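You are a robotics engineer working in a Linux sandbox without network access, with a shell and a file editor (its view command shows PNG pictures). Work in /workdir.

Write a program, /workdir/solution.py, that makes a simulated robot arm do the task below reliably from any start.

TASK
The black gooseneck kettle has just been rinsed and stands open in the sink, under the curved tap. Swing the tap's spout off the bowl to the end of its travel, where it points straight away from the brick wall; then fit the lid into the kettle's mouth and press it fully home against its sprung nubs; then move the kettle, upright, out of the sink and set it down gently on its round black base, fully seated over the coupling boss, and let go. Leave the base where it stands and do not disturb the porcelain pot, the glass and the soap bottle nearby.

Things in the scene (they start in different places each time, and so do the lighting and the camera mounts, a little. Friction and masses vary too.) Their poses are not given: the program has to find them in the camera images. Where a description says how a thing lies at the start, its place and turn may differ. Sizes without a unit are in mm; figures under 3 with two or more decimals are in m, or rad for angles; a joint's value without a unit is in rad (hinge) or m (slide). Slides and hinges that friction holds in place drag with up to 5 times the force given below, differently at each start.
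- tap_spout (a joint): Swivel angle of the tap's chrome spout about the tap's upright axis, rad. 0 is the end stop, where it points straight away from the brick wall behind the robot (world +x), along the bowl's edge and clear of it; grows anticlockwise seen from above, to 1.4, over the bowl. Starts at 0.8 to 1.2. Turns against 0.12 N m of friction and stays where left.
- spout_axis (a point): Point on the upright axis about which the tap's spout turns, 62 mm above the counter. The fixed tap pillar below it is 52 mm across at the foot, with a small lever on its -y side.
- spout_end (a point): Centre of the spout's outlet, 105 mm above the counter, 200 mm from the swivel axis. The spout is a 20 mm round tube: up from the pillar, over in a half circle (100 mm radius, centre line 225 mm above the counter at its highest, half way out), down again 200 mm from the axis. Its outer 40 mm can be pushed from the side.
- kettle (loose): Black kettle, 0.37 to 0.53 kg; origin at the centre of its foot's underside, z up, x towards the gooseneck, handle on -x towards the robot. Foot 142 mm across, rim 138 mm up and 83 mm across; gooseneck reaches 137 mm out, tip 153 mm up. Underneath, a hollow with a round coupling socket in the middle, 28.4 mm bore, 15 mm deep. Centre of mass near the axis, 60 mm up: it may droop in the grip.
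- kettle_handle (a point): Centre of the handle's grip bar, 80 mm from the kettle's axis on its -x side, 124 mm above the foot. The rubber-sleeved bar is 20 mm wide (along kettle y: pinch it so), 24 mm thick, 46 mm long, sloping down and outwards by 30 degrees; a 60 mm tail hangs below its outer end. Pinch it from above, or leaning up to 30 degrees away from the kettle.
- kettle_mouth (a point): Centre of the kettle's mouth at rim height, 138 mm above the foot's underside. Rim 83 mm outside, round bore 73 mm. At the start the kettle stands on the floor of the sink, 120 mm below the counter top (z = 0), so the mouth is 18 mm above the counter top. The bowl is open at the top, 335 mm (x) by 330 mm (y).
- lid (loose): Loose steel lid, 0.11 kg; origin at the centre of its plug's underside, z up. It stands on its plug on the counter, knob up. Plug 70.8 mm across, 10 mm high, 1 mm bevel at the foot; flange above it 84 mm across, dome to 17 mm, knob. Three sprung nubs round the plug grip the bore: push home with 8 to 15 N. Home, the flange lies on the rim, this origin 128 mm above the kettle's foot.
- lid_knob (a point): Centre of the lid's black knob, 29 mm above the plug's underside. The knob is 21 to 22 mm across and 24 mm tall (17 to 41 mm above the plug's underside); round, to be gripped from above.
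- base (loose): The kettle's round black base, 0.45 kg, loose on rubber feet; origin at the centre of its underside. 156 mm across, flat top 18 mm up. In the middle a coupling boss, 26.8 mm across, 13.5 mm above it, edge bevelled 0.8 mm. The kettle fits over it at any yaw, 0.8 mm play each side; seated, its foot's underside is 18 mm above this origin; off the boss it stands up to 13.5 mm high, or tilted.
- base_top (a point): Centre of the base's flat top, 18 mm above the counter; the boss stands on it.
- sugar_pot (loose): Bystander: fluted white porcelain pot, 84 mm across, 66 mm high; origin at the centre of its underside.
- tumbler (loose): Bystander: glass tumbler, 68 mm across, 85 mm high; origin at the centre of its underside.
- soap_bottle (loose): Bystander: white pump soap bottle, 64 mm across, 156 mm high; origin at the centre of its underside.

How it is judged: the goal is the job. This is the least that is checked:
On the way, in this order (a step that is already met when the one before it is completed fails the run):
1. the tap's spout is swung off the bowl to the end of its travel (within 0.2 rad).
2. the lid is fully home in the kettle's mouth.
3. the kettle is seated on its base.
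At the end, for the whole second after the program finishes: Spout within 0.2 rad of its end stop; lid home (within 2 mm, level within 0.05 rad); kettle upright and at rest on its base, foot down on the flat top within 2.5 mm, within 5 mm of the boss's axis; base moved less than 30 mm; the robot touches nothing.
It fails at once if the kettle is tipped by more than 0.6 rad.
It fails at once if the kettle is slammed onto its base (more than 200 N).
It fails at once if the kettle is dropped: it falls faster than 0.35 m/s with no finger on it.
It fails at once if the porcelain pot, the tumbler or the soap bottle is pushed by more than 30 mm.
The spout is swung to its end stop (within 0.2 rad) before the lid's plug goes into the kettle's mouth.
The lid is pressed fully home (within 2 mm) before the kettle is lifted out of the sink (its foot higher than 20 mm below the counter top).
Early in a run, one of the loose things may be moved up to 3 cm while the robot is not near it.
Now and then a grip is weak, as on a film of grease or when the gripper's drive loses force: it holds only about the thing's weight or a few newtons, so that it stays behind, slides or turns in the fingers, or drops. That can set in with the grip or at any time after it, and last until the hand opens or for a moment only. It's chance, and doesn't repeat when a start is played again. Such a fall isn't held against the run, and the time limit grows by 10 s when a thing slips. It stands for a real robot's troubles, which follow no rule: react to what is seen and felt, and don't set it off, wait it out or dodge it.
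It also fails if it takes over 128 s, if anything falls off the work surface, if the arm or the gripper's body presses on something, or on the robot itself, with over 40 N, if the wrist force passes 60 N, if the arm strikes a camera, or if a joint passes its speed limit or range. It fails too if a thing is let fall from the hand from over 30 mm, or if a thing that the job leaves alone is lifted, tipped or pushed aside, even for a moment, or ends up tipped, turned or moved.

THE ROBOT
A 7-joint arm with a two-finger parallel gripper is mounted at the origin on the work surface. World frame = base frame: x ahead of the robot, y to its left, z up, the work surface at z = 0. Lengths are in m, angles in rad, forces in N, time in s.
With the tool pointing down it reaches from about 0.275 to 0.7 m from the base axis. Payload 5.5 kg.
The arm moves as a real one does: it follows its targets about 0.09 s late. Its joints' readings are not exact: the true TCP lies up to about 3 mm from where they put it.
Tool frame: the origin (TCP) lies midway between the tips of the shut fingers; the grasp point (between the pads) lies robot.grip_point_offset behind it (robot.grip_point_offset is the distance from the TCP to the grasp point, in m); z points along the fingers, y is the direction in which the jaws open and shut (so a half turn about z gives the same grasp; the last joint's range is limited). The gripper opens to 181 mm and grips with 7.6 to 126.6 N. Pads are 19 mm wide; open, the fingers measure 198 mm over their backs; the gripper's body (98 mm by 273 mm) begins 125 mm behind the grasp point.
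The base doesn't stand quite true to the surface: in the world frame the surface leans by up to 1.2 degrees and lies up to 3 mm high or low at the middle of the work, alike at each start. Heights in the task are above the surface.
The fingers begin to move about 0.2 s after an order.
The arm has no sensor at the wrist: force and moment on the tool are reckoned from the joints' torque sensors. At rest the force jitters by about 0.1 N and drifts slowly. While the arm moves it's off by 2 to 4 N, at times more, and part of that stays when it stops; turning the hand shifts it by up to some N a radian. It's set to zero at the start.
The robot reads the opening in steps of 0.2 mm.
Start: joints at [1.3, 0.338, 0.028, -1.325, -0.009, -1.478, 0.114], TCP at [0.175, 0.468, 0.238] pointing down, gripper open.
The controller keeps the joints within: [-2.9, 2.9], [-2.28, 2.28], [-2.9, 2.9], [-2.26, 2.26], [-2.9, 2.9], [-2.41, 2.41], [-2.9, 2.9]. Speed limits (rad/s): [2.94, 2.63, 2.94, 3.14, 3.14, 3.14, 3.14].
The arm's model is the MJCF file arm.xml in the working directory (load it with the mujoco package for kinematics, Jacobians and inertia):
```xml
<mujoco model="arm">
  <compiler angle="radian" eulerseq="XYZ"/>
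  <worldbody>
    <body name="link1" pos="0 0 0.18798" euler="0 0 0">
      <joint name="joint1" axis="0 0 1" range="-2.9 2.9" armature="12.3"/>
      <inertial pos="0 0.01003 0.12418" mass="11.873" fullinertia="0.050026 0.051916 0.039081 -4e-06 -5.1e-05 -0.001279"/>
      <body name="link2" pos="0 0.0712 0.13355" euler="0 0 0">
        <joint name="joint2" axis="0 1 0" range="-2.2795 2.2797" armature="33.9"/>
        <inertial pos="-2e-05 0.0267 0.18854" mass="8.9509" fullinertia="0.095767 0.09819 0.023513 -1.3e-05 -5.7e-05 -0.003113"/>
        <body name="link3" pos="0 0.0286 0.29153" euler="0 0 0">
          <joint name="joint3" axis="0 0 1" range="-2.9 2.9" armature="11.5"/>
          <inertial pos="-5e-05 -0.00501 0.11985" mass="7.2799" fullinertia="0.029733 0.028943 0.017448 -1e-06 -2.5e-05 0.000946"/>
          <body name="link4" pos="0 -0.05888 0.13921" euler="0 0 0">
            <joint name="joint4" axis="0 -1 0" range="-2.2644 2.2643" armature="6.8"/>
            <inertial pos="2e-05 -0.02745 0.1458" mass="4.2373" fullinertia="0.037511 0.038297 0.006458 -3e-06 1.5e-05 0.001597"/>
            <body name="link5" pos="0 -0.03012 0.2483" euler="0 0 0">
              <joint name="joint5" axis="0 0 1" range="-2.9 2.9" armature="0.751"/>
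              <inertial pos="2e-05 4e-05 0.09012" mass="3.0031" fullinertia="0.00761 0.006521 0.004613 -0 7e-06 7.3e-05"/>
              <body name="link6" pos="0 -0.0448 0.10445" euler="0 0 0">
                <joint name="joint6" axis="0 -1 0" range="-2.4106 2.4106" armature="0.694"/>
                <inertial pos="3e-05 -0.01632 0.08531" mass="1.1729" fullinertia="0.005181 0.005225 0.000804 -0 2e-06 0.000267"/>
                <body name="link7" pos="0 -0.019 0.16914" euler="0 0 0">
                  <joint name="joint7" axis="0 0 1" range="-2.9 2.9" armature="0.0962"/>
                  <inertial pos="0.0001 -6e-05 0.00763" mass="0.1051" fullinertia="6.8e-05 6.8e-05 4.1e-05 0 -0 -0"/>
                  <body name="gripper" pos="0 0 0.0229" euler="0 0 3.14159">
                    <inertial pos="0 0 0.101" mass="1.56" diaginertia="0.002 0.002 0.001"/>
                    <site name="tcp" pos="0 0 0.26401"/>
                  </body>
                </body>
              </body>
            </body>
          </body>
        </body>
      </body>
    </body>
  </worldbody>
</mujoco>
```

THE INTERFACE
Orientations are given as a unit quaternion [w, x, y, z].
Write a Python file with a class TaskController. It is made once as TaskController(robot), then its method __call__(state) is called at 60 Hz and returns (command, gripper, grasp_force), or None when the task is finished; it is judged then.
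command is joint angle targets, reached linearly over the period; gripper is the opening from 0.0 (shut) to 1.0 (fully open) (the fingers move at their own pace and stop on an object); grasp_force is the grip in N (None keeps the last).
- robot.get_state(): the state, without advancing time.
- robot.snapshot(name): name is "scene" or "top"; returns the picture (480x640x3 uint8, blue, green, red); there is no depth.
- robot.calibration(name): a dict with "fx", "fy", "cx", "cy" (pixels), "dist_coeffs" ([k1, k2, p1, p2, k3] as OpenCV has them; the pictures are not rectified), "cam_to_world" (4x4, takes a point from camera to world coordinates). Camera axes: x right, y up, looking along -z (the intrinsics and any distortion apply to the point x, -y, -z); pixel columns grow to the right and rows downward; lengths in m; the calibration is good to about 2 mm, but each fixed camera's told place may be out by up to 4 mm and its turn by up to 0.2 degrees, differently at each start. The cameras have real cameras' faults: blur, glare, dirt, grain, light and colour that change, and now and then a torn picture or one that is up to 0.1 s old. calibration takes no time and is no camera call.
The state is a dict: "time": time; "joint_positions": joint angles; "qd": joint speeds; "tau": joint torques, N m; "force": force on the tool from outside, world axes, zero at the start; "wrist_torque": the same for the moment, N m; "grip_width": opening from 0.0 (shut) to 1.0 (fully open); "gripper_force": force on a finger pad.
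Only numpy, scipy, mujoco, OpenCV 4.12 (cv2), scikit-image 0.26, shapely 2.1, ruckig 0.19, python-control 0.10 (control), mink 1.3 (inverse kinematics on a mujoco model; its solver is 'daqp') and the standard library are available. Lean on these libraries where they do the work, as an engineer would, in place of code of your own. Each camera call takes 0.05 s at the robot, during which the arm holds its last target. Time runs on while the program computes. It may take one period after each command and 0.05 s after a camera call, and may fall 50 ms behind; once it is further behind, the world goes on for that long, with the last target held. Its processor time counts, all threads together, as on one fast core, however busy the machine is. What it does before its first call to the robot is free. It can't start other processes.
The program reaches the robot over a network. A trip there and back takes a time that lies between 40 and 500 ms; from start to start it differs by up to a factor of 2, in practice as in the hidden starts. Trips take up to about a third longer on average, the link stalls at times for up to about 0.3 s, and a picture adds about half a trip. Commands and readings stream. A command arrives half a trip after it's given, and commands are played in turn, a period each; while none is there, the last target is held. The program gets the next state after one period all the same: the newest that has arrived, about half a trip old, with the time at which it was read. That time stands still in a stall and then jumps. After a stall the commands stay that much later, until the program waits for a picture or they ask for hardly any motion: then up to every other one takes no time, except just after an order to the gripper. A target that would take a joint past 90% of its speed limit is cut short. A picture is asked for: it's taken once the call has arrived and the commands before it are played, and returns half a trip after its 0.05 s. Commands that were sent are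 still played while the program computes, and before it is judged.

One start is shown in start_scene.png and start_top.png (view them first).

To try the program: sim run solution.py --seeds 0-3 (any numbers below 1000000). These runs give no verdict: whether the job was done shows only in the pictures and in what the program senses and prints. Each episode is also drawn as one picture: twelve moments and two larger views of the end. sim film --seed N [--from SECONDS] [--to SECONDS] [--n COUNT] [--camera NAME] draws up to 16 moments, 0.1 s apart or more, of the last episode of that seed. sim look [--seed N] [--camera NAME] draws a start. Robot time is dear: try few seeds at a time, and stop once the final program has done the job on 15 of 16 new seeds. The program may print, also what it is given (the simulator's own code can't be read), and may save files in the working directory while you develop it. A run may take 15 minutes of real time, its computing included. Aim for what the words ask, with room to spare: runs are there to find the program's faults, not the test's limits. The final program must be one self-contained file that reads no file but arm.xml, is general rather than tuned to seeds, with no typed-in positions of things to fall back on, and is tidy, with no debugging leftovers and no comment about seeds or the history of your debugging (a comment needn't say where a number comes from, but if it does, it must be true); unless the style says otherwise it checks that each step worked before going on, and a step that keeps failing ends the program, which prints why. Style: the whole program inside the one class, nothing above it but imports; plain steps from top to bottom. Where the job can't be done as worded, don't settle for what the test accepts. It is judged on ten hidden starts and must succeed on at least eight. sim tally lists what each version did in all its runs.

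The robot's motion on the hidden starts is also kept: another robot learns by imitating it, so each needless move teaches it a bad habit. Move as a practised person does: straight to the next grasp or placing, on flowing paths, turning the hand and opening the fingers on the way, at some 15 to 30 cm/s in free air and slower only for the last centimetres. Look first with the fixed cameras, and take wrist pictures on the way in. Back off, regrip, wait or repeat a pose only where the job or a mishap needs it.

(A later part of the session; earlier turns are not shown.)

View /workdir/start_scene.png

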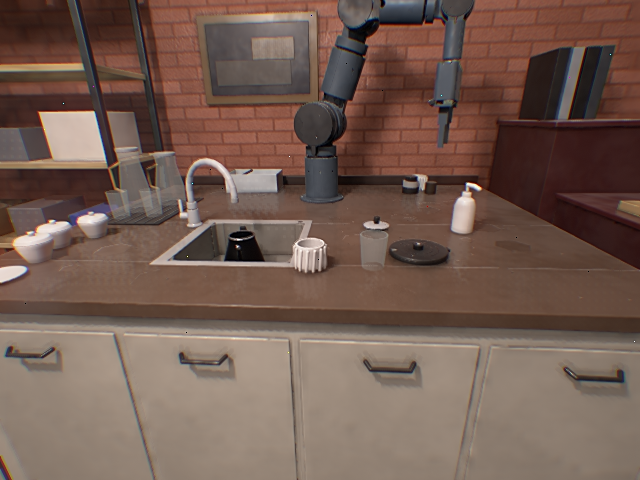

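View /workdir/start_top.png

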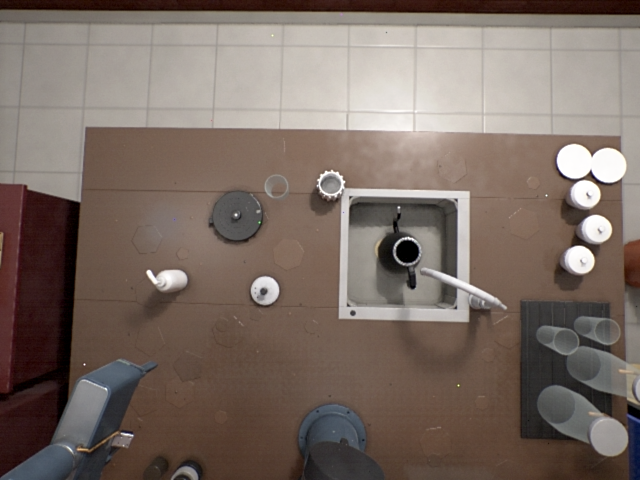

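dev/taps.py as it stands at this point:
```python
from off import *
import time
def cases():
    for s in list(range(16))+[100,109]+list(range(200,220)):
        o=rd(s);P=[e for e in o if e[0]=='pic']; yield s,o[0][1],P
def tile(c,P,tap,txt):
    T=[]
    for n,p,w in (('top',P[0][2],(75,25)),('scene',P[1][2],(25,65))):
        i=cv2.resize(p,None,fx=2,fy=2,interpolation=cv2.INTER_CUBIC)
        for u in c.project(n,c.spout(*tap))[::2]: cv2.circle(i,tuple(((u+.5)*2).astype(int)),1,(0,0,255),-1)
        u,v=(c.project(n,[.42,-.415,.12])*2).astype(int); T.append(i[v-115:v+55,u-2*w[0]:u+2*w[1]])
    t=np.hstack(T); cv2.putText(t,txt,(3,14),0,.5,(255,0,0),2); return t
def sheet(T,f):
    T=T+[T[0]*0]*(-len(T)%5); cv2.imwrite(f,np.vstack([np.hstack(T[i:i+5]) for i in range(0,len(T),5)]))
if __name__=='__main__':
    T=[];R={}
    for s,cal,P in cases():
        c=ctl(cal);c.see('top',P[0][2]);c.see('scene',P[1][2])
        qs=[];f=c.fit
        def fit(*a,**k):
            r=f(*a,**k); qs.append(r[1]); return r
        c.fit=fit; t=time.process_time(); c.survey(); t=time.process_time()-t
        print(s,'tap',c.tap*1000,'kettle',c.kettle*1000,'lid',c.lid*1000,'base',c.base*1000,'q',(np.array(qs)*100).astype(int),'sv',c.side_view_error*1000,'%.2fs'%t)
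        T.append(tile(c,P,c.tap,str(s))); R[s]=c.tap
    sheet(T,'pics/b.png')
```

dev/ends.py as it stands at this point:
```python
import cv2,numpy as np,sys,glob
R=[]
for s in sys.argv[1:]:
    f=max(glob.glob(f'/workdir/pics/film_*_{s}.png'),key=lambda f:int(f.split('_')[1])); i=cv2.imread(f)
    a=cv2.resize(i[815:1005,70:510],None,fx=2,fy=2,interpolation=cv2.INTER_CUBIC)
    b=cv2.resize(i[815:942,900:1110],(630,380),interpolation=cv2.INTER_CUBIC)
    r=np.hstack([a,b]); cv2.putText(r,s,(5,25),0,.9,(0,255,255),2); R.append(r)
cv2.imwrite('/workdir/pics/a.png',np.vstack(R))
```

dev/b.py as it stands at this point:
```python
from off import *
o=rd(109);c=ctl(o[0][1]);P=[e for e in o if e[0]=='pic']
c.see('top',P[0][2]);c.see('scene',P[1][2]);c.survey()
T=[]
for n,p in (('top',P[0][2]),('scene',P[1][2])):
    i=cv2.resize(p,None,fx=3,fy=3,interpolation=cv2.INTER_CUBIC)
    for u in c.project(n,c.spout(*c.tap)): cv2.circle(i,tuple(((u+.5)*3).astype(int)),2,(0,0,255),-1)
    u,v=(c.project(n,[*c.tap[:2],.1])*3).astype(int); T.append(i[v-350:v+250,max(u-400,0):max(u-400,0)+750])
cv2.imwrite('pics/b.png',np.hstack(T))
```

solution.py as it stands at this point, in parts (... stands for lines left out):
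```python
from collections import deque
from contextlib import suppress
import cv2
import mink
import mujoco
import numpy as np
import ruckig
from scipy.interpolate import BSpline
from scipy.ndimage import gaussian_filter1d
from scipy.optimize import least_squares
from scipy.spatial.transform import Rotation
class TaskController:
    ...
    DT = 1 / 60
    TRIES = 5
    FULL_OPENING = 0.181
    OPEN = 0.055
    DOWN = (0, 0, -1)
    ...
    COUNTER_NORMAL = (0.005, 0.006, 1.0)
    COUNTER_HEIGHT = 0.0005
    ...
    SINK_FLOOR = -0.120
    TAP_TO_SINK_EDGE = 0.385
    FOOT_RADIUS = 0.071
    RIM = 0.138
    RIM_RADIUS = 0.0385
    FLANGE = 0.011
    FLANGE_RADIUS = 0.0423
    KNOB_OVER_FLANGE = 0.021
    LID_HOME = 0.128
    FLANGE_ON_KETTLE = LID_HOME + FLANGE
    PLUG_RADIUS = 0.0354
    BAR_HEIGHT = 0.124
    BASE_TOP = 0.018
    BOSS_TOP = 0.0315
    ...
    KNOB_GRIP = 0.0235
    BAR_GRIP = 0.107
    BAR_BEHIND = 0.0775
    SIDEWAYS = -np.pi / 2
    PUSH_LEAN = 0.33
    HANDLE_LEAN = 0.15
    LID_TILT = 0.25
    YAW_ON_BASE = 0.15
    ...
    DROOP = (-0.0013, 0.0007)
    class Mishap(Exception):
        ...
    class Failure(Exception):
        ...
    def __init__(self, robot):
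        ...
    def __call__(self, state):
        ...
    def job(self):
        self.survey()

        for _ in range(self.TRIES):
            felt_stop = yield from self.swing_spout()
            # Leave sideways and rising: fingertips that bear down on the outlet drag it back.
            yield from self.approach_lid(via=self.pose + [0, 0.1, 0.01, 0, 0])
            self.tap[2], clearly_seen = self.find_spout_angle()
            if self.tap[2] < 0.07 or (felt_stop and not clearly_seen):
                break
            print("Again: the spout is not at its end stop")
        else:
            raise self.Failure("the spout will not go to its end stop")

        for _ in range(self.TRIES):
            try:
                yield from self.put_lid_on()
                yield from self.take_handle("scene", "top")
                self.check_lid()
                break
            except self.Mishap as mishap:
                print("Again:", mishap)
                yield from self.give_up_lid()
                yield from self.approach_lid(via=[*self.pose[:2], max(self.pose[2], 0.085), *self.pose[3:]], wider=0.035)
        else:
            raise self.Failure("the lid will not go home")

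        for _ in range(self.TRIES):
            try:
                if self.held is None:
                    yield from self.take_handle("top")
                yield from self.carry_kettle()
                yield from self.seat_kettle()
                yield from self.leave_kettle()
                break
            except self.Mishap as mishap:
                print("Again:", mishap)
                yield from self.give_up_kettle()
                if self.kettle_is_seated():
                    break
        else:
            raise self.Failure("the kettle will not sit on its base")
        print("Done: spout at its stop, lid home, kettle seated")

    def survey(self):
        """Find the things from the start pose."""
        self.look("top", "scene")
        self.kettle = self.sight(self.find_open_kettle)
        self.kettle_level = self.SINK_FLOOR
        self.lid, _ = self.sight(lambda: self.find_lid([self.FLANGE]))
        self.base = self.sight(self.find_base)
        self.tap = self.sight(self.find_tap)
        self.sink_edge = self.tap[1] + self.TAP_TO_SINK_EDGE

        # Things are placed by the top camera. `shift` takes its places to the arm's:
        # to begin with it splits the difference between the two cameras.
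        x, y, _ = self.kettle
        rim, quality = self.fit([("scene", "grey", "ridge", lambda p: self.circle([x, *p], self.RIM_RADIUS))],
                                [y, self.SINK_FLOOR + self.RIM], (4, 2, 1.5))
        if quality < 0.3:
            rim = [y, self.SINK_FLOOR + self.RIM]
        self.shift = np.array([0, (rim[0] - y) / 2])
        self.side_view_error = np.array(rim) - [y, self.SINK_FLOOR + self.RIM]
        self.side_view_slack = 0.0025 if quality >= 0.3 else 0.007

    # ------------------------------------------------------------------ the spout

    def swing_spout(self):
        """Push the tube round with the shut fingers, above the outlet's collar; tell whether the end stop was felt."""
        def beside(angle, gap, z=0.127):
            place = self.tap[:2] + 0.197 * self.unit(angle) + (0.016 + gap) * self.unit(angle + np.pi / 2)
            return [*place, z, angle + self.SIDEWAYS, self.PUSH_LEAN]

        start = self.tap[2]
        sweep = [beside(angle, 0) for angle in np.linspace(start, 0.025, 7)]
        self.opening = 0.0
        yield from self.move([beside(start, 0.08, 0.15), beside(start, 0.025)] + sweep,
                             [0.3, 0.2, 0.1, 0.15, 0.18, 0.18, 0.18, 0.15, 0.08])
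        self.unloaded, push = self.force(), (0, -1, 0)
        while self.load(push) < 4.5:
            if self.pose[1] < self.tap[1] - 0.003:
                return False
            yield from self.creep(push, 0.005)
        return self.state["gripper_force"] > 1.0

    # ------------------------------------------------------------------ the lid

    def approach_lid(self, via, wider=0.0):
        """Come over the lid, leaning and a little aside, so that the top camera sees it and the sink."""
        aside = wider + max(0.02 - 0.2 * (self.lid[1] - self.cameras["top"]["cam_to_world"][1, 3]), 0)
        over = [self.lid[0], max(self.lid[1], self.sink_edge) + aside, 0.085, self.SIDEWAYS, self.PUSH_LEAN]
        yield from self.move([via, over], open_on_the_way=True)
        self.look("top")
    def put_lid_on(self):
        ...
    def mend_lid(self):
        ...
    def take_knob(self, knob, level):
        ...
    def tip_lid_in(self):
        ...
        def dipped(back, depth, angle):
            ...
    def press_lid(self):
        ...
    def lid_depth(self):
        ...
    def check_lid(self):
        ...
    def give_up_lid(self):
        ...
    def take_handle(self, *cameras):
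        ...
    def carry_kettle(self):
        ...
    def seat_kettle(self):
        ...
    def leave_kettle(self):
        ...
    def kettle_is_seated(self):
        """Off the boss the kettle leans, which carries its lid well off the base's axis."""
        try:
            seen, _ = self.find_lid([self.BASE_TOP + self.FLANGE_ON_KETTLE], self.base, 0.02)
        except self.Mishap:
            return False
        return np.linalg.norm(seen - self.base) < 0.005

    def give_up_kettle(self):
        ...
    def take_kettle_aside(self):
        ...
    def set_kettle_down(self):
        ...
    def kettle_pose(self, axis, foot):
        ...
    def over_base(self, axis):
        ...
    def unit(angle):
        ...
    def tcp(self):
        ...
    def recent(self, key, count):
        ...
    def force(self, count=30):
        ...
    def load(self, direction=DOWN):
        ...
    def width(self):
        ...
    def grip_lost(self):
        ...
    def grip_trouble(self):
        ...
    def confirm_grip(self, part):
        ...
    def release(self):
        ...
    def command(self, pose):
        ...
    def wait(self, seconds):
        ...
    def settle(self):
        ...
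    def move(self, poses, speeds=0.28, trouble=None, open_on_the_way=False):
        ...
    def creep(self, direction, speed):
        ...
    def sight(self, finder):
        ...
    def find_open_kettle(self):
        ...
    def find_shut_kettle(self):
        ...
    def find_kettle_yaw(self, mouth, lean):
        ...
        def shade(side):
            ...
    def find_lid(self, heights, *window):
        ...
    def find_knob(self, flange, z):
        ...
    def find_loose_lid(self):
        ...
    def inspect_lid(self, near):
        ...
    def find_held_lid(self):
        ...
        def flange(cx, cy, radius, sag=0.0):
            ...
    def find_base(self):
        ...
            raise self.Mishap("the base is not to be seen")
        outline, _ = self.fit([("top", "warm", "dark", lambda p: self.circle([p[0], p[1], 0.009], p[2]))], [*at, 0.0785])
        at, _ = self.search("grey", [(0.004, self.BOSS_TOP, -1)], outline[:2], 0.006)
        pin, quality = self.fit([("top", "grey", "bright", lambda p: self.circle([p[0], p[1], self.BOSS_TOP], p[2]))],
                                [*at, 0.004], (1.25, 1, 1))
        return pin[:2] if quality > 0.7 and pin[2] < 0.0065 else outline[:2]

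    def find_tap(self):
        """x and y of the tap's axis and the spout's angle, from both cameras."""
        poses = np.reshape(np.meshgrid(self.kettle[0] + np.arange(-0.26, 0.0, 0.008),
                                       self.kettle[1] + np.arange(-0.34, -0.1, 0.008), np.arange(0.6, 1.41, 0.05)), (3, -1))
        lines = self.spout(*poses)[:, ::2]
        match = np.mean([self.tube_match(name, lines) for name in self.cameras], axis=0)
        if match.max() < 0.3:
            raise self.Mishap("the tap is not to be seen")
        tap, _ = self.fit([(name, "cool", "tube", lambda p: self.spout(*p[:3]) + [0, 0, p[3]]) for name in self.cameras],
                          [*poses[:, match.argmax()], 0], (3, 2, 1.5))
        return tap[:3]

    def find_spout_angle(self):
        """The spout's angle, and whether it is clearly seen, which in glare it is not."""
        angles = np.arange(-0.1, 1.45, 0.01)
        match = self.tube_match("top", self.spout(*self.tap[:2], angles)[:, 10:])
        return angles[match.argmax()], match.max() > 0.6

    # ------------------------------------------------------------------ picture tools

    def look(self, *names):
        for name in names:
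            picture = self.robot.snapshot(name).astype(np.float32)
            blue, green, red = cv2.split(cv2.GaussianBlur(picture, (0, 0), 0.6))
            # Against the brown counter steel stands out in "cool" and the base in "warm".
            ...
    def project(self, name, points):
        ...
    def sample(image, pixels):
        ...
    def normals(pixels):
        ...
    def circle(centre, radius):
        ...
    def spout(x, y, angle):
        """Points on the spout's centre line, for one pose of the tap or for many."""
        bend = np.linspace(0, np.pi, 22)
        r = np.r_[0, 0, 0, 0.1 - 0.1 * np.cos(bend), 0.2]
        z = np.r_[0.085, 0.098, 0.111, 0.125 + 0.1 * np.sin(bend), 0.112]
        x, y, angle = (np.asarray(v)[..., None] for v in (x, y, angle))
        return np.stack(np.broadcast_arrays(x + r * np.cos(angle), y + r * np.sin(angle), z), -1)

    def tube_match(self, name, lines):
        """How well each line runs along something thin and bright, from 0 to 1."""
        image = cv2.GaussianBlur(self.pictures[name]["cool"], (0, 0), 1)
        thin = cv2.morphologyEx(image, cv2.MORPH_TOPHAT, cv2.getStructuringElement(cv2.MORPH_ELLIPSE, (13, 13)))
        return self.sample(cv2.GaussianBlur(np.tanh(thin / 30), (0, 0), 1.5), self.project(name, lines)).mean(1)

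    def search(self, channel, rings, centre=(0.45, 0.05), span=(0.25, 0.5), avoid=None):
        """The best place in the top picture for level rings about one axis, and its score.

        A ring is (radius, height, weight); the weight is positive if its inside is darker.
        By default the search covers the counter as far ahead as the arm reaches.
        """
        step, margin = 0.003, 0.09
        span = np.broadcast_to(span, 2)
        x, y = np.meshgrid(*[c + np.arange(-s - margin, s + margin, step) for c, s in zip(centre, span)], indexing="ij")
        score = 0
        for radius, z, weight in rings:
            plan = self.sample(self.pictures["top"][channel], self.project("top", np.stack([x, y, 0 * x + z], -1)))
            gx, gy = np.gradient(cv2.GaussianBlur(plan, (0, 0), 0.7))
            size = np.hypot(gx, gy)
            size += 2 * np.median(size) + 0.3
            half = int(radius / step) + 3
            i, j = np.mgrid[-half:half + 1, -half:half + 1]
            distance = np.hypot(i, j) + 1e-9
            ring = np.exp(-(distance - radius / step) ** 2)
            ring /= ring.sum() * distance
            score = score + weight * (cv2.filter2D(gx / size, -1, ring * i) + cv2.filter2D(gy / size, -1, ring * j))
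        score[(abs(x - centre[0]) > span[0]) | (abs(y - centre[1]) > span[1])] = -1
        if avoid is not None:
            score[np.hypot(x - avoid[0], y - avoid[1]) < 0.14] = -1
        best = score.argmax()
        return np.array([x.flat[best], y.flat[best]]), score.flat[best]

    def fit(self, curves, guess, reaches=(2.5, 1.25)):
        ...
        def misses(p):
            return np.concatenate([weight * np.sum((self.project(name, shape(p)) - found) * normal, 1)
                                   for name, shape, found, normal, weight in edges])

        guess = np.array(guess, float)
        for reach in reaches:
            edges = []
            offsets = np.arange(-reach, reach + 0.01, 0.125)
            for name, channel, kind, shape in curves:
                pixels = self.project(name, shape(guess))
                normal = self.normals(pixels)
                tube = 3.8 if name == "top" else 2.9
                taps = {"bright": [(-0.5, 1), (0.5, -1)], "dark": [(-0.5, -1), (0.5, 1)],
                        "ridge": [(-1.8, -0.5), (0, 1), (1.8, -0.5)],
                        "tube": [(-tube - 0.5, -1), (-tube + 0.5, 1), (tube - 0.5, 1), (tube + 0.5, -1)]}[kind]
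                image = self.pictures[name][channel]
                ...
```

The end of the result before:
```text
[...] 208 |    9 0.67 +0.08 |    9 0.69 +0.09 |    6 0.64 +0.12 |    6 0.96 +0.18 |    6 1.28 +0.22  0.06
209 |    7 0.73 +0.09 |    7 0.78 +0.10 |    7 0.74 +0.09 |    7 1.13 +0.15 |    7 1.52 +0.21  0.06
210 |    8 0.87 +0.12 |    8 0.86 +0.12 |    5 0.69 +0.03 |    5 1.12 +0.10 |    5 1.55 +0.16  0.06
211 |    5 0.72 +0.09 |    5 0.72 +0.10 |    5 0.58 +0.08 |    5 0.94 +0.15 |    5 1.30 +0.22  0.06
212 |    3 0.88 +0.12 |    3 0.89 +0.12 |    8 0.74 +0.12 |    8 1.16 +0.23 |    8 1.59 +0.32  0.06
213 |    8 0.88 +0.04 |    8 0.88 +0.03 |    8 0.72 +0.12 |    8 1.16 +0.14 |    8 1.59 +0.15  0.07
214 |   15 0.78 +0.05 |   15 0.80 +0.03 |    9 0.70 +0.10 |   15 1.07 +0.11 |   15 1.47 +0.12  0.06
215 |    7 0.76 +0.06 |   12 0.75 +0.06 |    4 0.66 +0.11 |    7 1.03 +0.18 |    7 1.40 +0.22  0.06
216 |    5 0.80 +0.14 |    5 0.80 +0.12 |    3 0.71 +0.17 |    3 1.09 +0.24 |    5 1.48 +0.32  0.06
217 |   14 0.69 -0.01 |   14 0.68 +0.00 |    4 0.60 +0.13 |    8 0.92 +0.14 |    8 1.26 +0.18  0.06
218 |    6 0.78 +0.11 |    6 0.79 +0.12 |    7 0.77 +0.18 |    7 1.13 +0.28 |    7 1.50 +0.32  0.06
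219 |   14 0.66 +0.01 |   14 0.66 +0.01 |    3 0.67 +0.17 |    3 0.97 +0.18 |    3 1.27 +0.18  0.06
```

```bash
cd /workdir && cp solution.py dev/v21.py && python - <<'E'
s=open('solution.py').read()
def rep(a,b):
    global s
    assert s.count(a)==1,a
    s=s.replace(a,b)
def between(a,b,new):
    global s
    i=s.index(a);j=s.index(b,i); s=s[:i]+new+s[j:]
between("            felt_stop = yield from self.swing_spout()",'            print("Again: the spout',
"""            yield from self.swing_spout()
            # Leave sideways and rising: fingertips that bear down on the outlet drag it back.
            yield from self.approach_lid(via=self.pose + [0, 0.1, 0.01, 0, 0])
            if self.spout_is_at_stop():
                break
""")
rep("""        self.tap = self.sight(self.find_tap)
        self.sink_edge = self.tap[1] + self.TAP_TO_SINK_EDGE

""","\n")
rep("""        self.side_view_slack = 0.0025 if quality >= 0.3 else 0.007
""","""        self.side_view_slack = 0.0025 if quality >= 0.3 else 0.007

        self.tap = self.sight(lambda: self.find_tap(["top", "scene"], [x - 0.13, y - 0.22, 1.0], [0.13, 0.12, 0.4]))
        self.sink_edge = self.tap[1] + self.TAP_TO_SINK_EDGE
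""")
rep("above the outlet's collar; tell whether the end stop was felt.","above the outlet's collar, until the end stop is felt.")
rep("""                return False
            yield from self.creep(push, 0.005)
        return self.state["gripper_force"] > 1.0
""","""                return
            yield from self.creep(push, 0.005)
        if self.state["gripper_force"] > 1.0:
            self.tap[2] = 0.0

    def spout_is_at_stop(self):
        \"\"\"Go by the top picture; only if glare hides the tap, go by what was felt.\"\"\"
        with suppress(self.Mishap):
            self.tap = self.sight(lambda: self.find_tap(["top"], [*self.tap[:2], 0.65], [0.025, 0.025, 0.7]))
        return self.tap[2] < 0.1
""")
between("    def find_tap(self):","    # ------------------------------------------------------------------ picture tools",
'''    def find_tap(self, cameras, tap, span):
        """x and y of the tap's axis and the spout's angle, searched for within a span round a guess, coarsely and then finely."""
        view_error = {"top": np.zeros(3), "scene": np.r_[0, self.side_view_error]}
        matchers = {name: self.tube_matcher(name) for name in cameras}
        for span, steps, stride in ((span, [0.008, 0.008, 0.05], 2), ([0.012, 0.012, 0.07], [0.002, 0.002, 0.01], 1)):
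            poses = np.reshape(np.meshgrid(*map(np.arange, np.subtract(tap, span), np.add(tap, span), steps)), (3, -1))
            lines = self.spout(*poses)[:, ::stride] - np.r_[self.shift, 0]
            match = np.mean([matchers[name](lines + view_error[name]) for name in cameras], axis=0)
            tap = poses[:, match.argmax()]
        self.dbg = match.max()
        if match.max() < 0.4:
            raise self.Mishap("the tap is not to be seen")
        return tap

''')
between("    def tube_match(self","    def search(",
'''    def tube_matcher(self, name):
        """A function that rates lines, up to 1, by how well they run along a tube: between two edges, and bright."""
        cool, warm = (cv2.GaussianBlur(self.pictures[name][channel], (0, 0), 0.8) for channel in ("cool", "warm"))
        thin = cv2.morphologyEx(cool, cv2.MORPH_TOPHAT, cv2.getStructuringElement(cv2.MORPH_ELLIPSE, (13, 13)))
        bright = cv2.GaussianBlur(np.tanh(thin / 30), (0, 0), 1.5)

        # As complex numbers and squared, gradients keep an edge's direction but not which side is the lighter.
        edges = sum((gx + 1j * gy) ** 2 for gy, gx in (np.gradient(cool), np.gradient(warm)))
        edges /= abs(edges) + 3 * np.median(abs(edges)) + 1
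        edges = cv2.GaussianBlur(np.dstack([edges.real, edges.imag]), (0, 0), 1)
        half_width = 3.8 if name == "top" else 2.9

        def rate(lines):
            pixels = self.project(name, lines)
            normal = self.normals(pixels)
            sides = self.sample(edges, pixels + half_width * normal) + self.sample(edges, pixels - half_width * normal)
            along = (sides @ [1, 1j] * (normal @ [1, -1j]) ** 2).real
            return (along + self.sample(bright, pixels)).mean(1) / 3

        return rate

''')
rep("""                tube = 3.8 if name == "top" else 2.9
""","")
rep("""                        "ridge": [(-1.8, -0.5), (0, 1), (1.8, -0.5)],
                        "tube": [(-tube - 0.5, -1), (-tube + 0.5, 1), (tube - 0.5, 1), (tube + 0.5, -1)]}[kind]
""","""                        "ridge": [(-1.8, -0.5), (0, 1), (1.8, -0.5)]}[kind]
""")
open('solution.py','w').write(s)
E
cat > dev/t3.py <<'E'
from taps import *
import v21
class O(v21.TaskController):
    def see(s,n,p): s.robot.pic[n]=p; s.look(n)
T=[]
for s,cal,P in cases():
    c=ctl(cal);c.see('top',P[0][2]);c.see('scene',P[1][2]);t=time.process_time();c.survey();t=time.process_time()-t
    o=O(Fake(cal));o.see('top',P[0][2]);o.see('scene',P[1][2]);o.survey()
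    out='%3d %.2fs score %.2f new-old %s'%(s,t,c.dbg,(c.tap-o.tap)*1000); T.append(tile(c,P,c.tap,str(s))); t0=c.tap.copy()
    c.tap=t0+[.02,-.01,0]; c.spout_is_at_stop(); out+=' | top only %.2f %s'%(c.dbg,(c.tap-t0)*1000); c.tap=t0.copy()
    if len(P)>2:
        c.see('top',P[2][2]);t=time.process_time();c.spout_is_at_stop(); out+=' | after %.2f %s ang %.2f %.2fs'%(c.dbg,(c.tap-t0)[:2]*1000,c.tap[2],time.process_time()-t)
        # what wins if the tap is blotted out
        p=P[2][2].copy(); u,v=c.project('top',[*(t0[:2]+[.1,0]),.15]).astype(int); p=p.astype(np.float32); yy,xx=np.mgrid[:480,:640]; p+=(600*np.exp(-((xx-u)**2+(yy-v)**2)/45**2))[...,None]
        c.see('top',p.clip(0,255)); c.tap=t0.copy(); c.spout_is_at_stop(); out+=' blot %.2f'%c.dbg
    print(out)
sheet(T,'pics/b.png')
E
python dev/t3.py
```

```text
  0 0.24s score 0.74 new-old [ 2.5  0.4 15.9] | top only 0.77 [ -1.   1. -10.] | after 0.85 [-1. -3.] ang 0.02 0.02s blot 0.44
  1 0.24s score 0.69 new-old [ 9.   0.6 45. ] | top only 0.70 [ 1. -1. 10.] | after 0.84 [-1. -3.] ang 0.03 0.02s blot 0.14
  2 0.22s score 0.80 new-old [1.1 0.1 5.3] | top only 0.80 [ -1.  -1. -10.] | after 0.94 [ 1. -3.] ang 0.01 0.02s blot 0.34
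  3 0.22s score 0.77 new-old [-4.2 -4.8  4.8] | top only 0.79 [ 1. -1. -0.] | after 0.92 [ 3. -7.] ang 0.05 0.02s blot 0.23
  4 0.23s score 0.60 new-old [ 6.2 -0.2 27.5] | top only 0.62 [ 5. -1. 30.] | after 0.78 [-1. -3.] ang 0.04 0.02s blot 0.28
  5 0.23s score 0.68 new-old [ 0.4  3.9 -9.3] | top only 0.66 [ -1.   3. -10.] | after 0.93 [-1. -1.] ang 0.19 0.02s blot 0.36
  6 0.23s score 0.58 new-old [ 3.1 -2.2 16.1] | top only 0.60 [-1. -3. -0.] | after 0.76 [ 3. -3.] ang 0.02 0.02s blot 0.15
  7 0.22s score 0.80 new-old [ 3.4 -0.7 11. ] | top only 0.72 [ 1.  1. 10.] | after 0.92 [-1. -5.] ang 0.04 0.02s blot 0.36
  8 0.22s score 0.66 new-old [ 1.3 -1.7 16.5] | top only 0.68 [ -7.  -3. -40.] | after 0.76 [-7.  5.] ang -0.05 0.02s blot 0.24
  9 0.21s score 0.62 new-old [ -2.    0.5 -10.5] | top only 0.47 [ -7. -21. -10.] | after 0.84 [ 5. -3.] ang 0.02 0.02s blot 0.18
 10 0.22s score 0.74 new-old [-0.3 -0.8  4. ] | top only 0.80 [-1. -3. -0.] | after 0.87 [ 1. -1.] ang 0.15 0.02s blot 0.20
 11 0.22s score 0.52 new-old [ 5.3  4.1 27.4] | top only 0.30 [ 20. -10.   0.] | after 0.64 [-5.  1.] ang -0.02 0.02s blot 0.02
 12 0.22s score 0.73 new-old [ 8.8  2.1 39.3] | top only 0.66 [ -9.  -5. -40.] | after 0.53 [-7.  1.] ang 0.02 0.02s blot 0.09
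 13 0.22s score 0.72 new-old [ 2.5 -0.5 17.2] | top only 0.65 [ -1.  -1. -10.] | after 0.90 [-5. -1.] ang 0.01 0.02s blot 0.24
 14 0.23s score 0.75 new-old [ 9.   1.1 34.5] | top only 0.70 [ 1. -1. 20.] | after 0.78 [ 1. -7.] ang 0.06 0.02s blot 0.20
 15 0.23s score 0.75 new-old [-3.1 -8.1 22.9] | top only 0.67 [ -7.  -5. -20.] | after 0.73 [-3.  3.] ang 0.03 0.02s blot 0.27
100 0.23s score 0.68 new-old [-3.2 -2.8 -5.1] | top only 0.78 [-1. -1. -0.] | after 0.83 [-1.  1.] ang 0.00 0.02s blot 0.23
109 0.23s score 0.66 new-old [ -20.5    2.2 -120.9] | top only 0.67 [ -3.  -1. -20.]
200 0.22s score 0.68 new-old [-3.4 -5.2  2.6] | top only 0.72 [ -1.   1. -20.]
201 0.22s score 0.64 new-old [ 1.2 -1.8  7.4] | top only 0.67 [ 3.  1. 20.]
202 0.23s score 0.73 new-old [1.3 1.1 9.1] | top only 0.74 [ -3.  -1. -20.]
203 0.22s score 0.56 new-old [ 5.1 -3.5 38.2] | top only 0.68 [ -3.   1. -20.]
204 0.23s score 0.79 new-old [ 1.  -0.3  0.2] | top only 0.73 [ 1.  1. 10.]
205 0.22s score 0.82 new-old [11.7  4.7 32.2] | top only 0.75 [ -1.   3. -10.]
206 0.23s score 0.59 new-old [ -4.4  -2.7 -17.6] | top only 0.65 [ -1.  -1. -10.]
207 0.22s score 0.81 new-old [ 3.5 -3.5 31. ] | top only 0.73 [ 1.  1. -0.]
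208 0.23s score 0.66 new-old [ -1.7  -2.1 -11.2] | top only 0.71 [-1. -1.  0.]
209 0.22s score 0.77 new-old [-1.2 -5.1  4.7] | top only 0.73 [ -5.  -5. -20.]
210 0.22s score 0.78 new-old [-0.8 -4.3 -1.8] | top only 0.71 [ -1.   1. -10.]
211 0.22s score 0.63 new-old [ 0.8  0.1 -1.2] | top only 0.59 [ 1. -1. 10.]
212 0.22s score 0.80 new-old [-0.4 -5.5 12.7] | top only 0.84 [ -1.  -1. -10.]
213 0.22s score 0.79 new-old [ 5.7 -1.  24. ] | top only 0.73 [ 1. -1. 20.]
214 0.22s score 0.74 new-old [ 5.  -1.2 28.6] | top only 0.64 [ -9.  -3. -50.]
215 0.23s score 0.73 new-old [2.7 1.2 9.2] | top only 0.73 [1. 3. 0.]
216 0.22s score 0.74 new-old [ 1.3  1.5 -4.2] | top only 0.71 [ -3.  -3. -10.]
217 0.21s score 0.64 new-old [-0.6 -1.6 -2.6] | top only 0.63 [ -9.  -1. -50.]
218 0.22s score 0.77 new-old [-3.8 -1.7 -9.7] | top only 0.76 [ 1. -1. -0.]
219 0.23s score 0.63 new-old [-3.8 -3.7 -7. ] | top only 0.68 [ -5.  -5. -30.]
```

```bash
cd /workdir && cat > dev/t4.py <<'E'
from taps import *
import v21
class O(v21.TaskController):
    def see(s,n,p): s.robot.pic[n]=p; s.look(n)
R=[]
for s,cal,P in cases():
    if len(P)<3: continue
    c=ctl(cal);c.see('top',P[0][2]);c.see('scene',P[1][2]);c.survey()
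    o=O(Fake(cal));o.see('top',P[0][2]);o.see('scene',P[1][2]);o.survey()
    L=[e for e in rd(s) if e[0]=='s']; t=np.array([e[1]['time'] for e in L]); m=np.array([e[3] for e in L]); F=np.array([e[1]['force'][1] for e in L]); g=np.array([e[1]['gripper_force'] for e in L])
    w=np.where((t<18)&(m[:,1]<-.35))[0]; i=w[m[w,1].argmin()]; j=i
    k=w[(w<i)&(m[w,1]>m[i,1]+.007)][-1]; base=np.median(F[k-5:k+5])
    while F[j]>base+3: j-=1
    c.see('top',P[2][2]); t0=c.tap.copy(); a=c.find_tap(['top'],[*t0[:2],.1],[.025,.025,.2]); 
    r=np.array([m[j,1]-o.tap[1],m[j,1]-t0[1],o.tap[0]-a[0],t0[0]-a[0],c.shift[1]])*1000; R.append(r)
    print(s,'contact-y old,new; x err old,new; shift',r,'peak %.0f'%(F[i]-base))
print(np.mean(R,0),np.std(R,0))
E
python dev/t4.py
```

```text
0 contact-y old,new; x err old,new; shift [17.3 16.9 -1.5  1.  -0.5] peak 18
1 contact-y old,new; x err old,new; shift [15.7 15.1 -8.   1.  -3.2] peak 17
2 contact-y old,new; x err old,new; shift [12.8 12.7 -2.1 -1.   0.7] peak 20
3 contact-y old,new; x err old,new; shift [12.8 17.5  1.2 -3.   1.1] peak 16
4 contact-y old,new; x err old,new; shift [13.7 13.9 -5.2  1.  -0.7] peak 23
5 contact-y old,new; x err old,new; shift [17.  13.1  0.6  1.  -2.1] peak 11
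6 contact-y old,new; x err old,new; shift [18.  20.1 -6.1 -3.  -2.1] peak 18
7 contact-y old,new; x err old,new; shift [12.8 13.5 -2.4  1.   0.7] peak -4
8 contact-y old,new; x err old,new; shift [18.3 20.   5.7  7.   0.4] peak 22
9 contact-y old,new; x err old,new; shift [12.4 11.9 -3.  -5.  -0.2] peak 16
10 contact-y old,new; x err old,new; shift [13.8 14.6 -0.7 -1.  -0.4] peak 27
11 contact-y old,new; x err old,new; shift [23.3 19.1 -0.3  5.  -4.1] peak 24
12 contact-y old,new; x err old,new; shift [20.7 18.7 -1.8  7.  -2.2] peak 25
13 contact-y old,new; x err old,new; shift [11.4 11.9  2.5  5.   0.3] peak 20
14 contact-y old,new; x err old,new; shift [ 15.3  14.2 -10.   -1.   -0.9] peak 15
15 contact-y old,new; x err old,new; shift [13.7 21.8  6.1  3.   1.4] peak 20
100 contact-y old,new; x err old,new; shift [16.4 19.2  4.2  1.   3.4] peak 18
[15.6 16.1 -1.2  1.1 -0.5] [3.1 3.1 4.4 3.3 1.8]
```

```bash
cd /workdir && python - <<'E'
s=open('solution.py').read()
def rep(a,b):
    global s
    assert s.count(a)==1,a
    s=s.replace(a,b)
rep("        self.dbg = match.max()\n","")
rep("np.linspace(start, 0.025, 7)","np.linspace(start, 0.03, 7)")
rep('''    def find_tap(self, cameras, tap, span):
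        """x and y of the tap's axis and the spout's angle, searched for within a span round a guess, coarsely and then finely."""''',
'''    def find_tap(self, cameras, tap, window):
        """x and y of the tap's axis and the spout's angle: a coarse search in a window round a guess, then a fine one."""''')
rep("in ((span, [0.008","in ((window, [0.008")
open('solution.py','w').write(s)
E
awk 'length>130{print FNR": "length}' solution.py; sed -n 104,200p solution.py; sim run solution.py --seeds 109,112-114; python dev/ends.py 109 112 113 114; sim tally | tail -1
```

View /workdir/pics/a.png

```text
        except (self.Failure, self.Mishap) as reason:
            print("Stopped:", reason)
            return None
        return self.arm.q.copy(), self.opening / self.FULL_OPENING, self.squeeze

    # ------------------------------------------------------------------ the job

    def job(self):
        self.survey()

        for _ in range(self.TRIES):
            yield from self.swing_spout()
            # Leave sideways and rising: fingertips that bear down on the outlet drag it back.
            yield from self.approach_lid(via=self.pose + [0, 0.1, 0.01, 0, 0])
            if self.spout_is_at_stop():
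                break
            print("Again: the spout is not at its end stop")
        else:
            raise self.Failure("the spout will not go to its end stop")

        for _ in range(self.TRIES):
            try:
                yield from self.put_lid_on()
                yield from self.take_handle("scene", "top")
                self.check_lid()
                break
            except self.Mishap as mishap:
                print("Again:", mishap)
                yield from self.give_up_lid()
                yield from self.approach_lid(via=[*self.pose[:2], max(self.pose[2], 0.085), *self.pose[3:]], wider=0.035)
        else:
            raise self.Failure("the lid will not go home")

        for _ in range(self.TRIES):
            try:
                if self.held is None:
                    yield from self.take_handle("top")
                yield from self.carry_kettle()
                yield from self.seat_kettle()
                yield from self.leave_kettle()
                break
            except self.Mishap as mishap:
                print("Again:", mishap)
                yield from self.give_up_kettle()
                if self.kettle_is_seated():
                    break
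        else:
            raise self.Failure("the kettle will not sit on its base")
        print("Done: spout at its stop, lid home, kettle seated")

    def survey(self):
        """Find the things from the start pose."""
        self.look("top", "scene")
        self.kettle = self.sight(self.find_open_kettle)
        self.kettle_level = self.SINK_FLOOR
        self.lid, _ = self.sight(lambda: self.find_lid([self.FLANGE]))
        self.base = self.sight(self.find_base)

        # Things are placed by the top camera. `shift` takes its places to the arm's:
        # to begin with it splits the difference between the two cameras.
        x, y, _ = self.kettle
        rim, quality = self.fit([("scene", "grey", "ridge", lambda p: self.circle([x, *p], self.RIM_RADIUS))],
                                [y, self.SINK_FLOOR + self.RIM], (4, 2, 1.5))
        if quality < 0.3:
            rim = [y, self.SINK_FLOOR + self.RIM]
        self.shift = np.array([0, (rim[0] - y) / 2])
        self.side_view_error = np.array(rim) - [y, self.SINK_FLOOR + self.RIM]
        self.side_view_slack = 0.0025 if quality >= 0.3 else 0.007

        self.tap = self.sight(lambda: self.find_tap(["top", "scene"], [x - 0.13, y - 0.22, 1.0], [0.13, 0.12, 0.4]))
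        self.sink_edge = self.tap[1] + self.TAP_TO_SINK_EDGE

    # ------------------------------------------------------------------ the spout

    def swing_spout(self):
        """Push the tube round with the shut fingers, above the outlet's collar, until the end stop is felt."""
        def beside(angle, gap, z=0.127):
            place = self.tap[:2] + 0.197 * self.unit(angle) + (0.016 + gap) * self.unit(angle + np.pi / 2)
            return [*place, z, angle + self.SIDEWAYS, self.PUSH_LEAN]

        start = self.tap[2]
        sweep = [beside(angle, 0) for angle in np.linspace(start, 0.03, 7)]
        self.opening = 0.0
        yield from self.move([beside(start, 0.08, 0.15), beside(start, 0.025)] + sweep,
                             [0.3, 0.2, 0.1, 0.15, 0.18, 0.18, 0.18, 0.15, 0.08])
        self.unloaded, push = self.force(), (0, -1, 0)
        while self.load(push) < 4.5:
            if self.pose[1] < self.tap[1] - 0.003:
                return
            yield from self.creep(push, 0.005)
        if self.state["gripper_force"] > 1.0:
            self.tap[2] = 0.0

    def spout_is_at_stop(self):
        """Go by the top picture; only if glare hides the tap, go by what was felt."""
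        with suppress(self.Mishap):
            self.tap = self.sight(lambda: self.find_tap(["top"], [*self.tap[:2], 0.65], [0.025, 0.025, 0.7]))
seed 109: ran (36.4 s, 0.42 s of it while the program computed)
  peaks (forces smoothed over 0.04 s; joint_speed as a share of its limit): {'wrist_N': 34.69, 'joint_speed': 0.51}
  printed:
    Done: spout at its stop, lid home, kettle seated
seed 112: ran (38.73 s, 0.47 s of it while the program computed)
  peaks (forces smoothed over 0.04 s; joint_speed as a share of its limit): {'wrist_N': 39.72, 'joint_speed': 0.66}
  printed:
    Done: spout at its stop, lid home, kettle seated
seed 113: ran (37.1 s, 0.44 s of it while the program computed)
  peaks (forces smoothed over 0.04 s; joint_speed as a share of its limit): {'wrist_N': 37.6, 'joint_speed': 0.62}
  printed:
    Done: spout at its stop, lid home, kettle seated
seed 114: ran (50.76 s, 0.57 s of it while the program computed)
  peaks (forces smoothed over 0.04 s; joint_speed as a share of its limit): {'wrist_N': 34.74, 'joint_speed': 0.59}
  printed:
    Again: the grip on the knob went weak
    Again: the knob slipped out of the fingers
    Done: spout at its stop, lid home, kettle seated
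seed 109 drawn, picture: /workdir/pics/film_93_109.png
seed 112 drawn, picture: /workdir/pics/film_93_112.png
seed 113 drawn, picture: /workdir/pics/film_93_113.png
seed 114 drawn, picture: /workdir/pics/film_93_114.png
4 run
version 24, solution.py as it stands: 4 runs, on seeds 109,112-114; peak wrist force 40 N, highest fall 0 mm, largest shift of a thing to be left alone 0 mm
```

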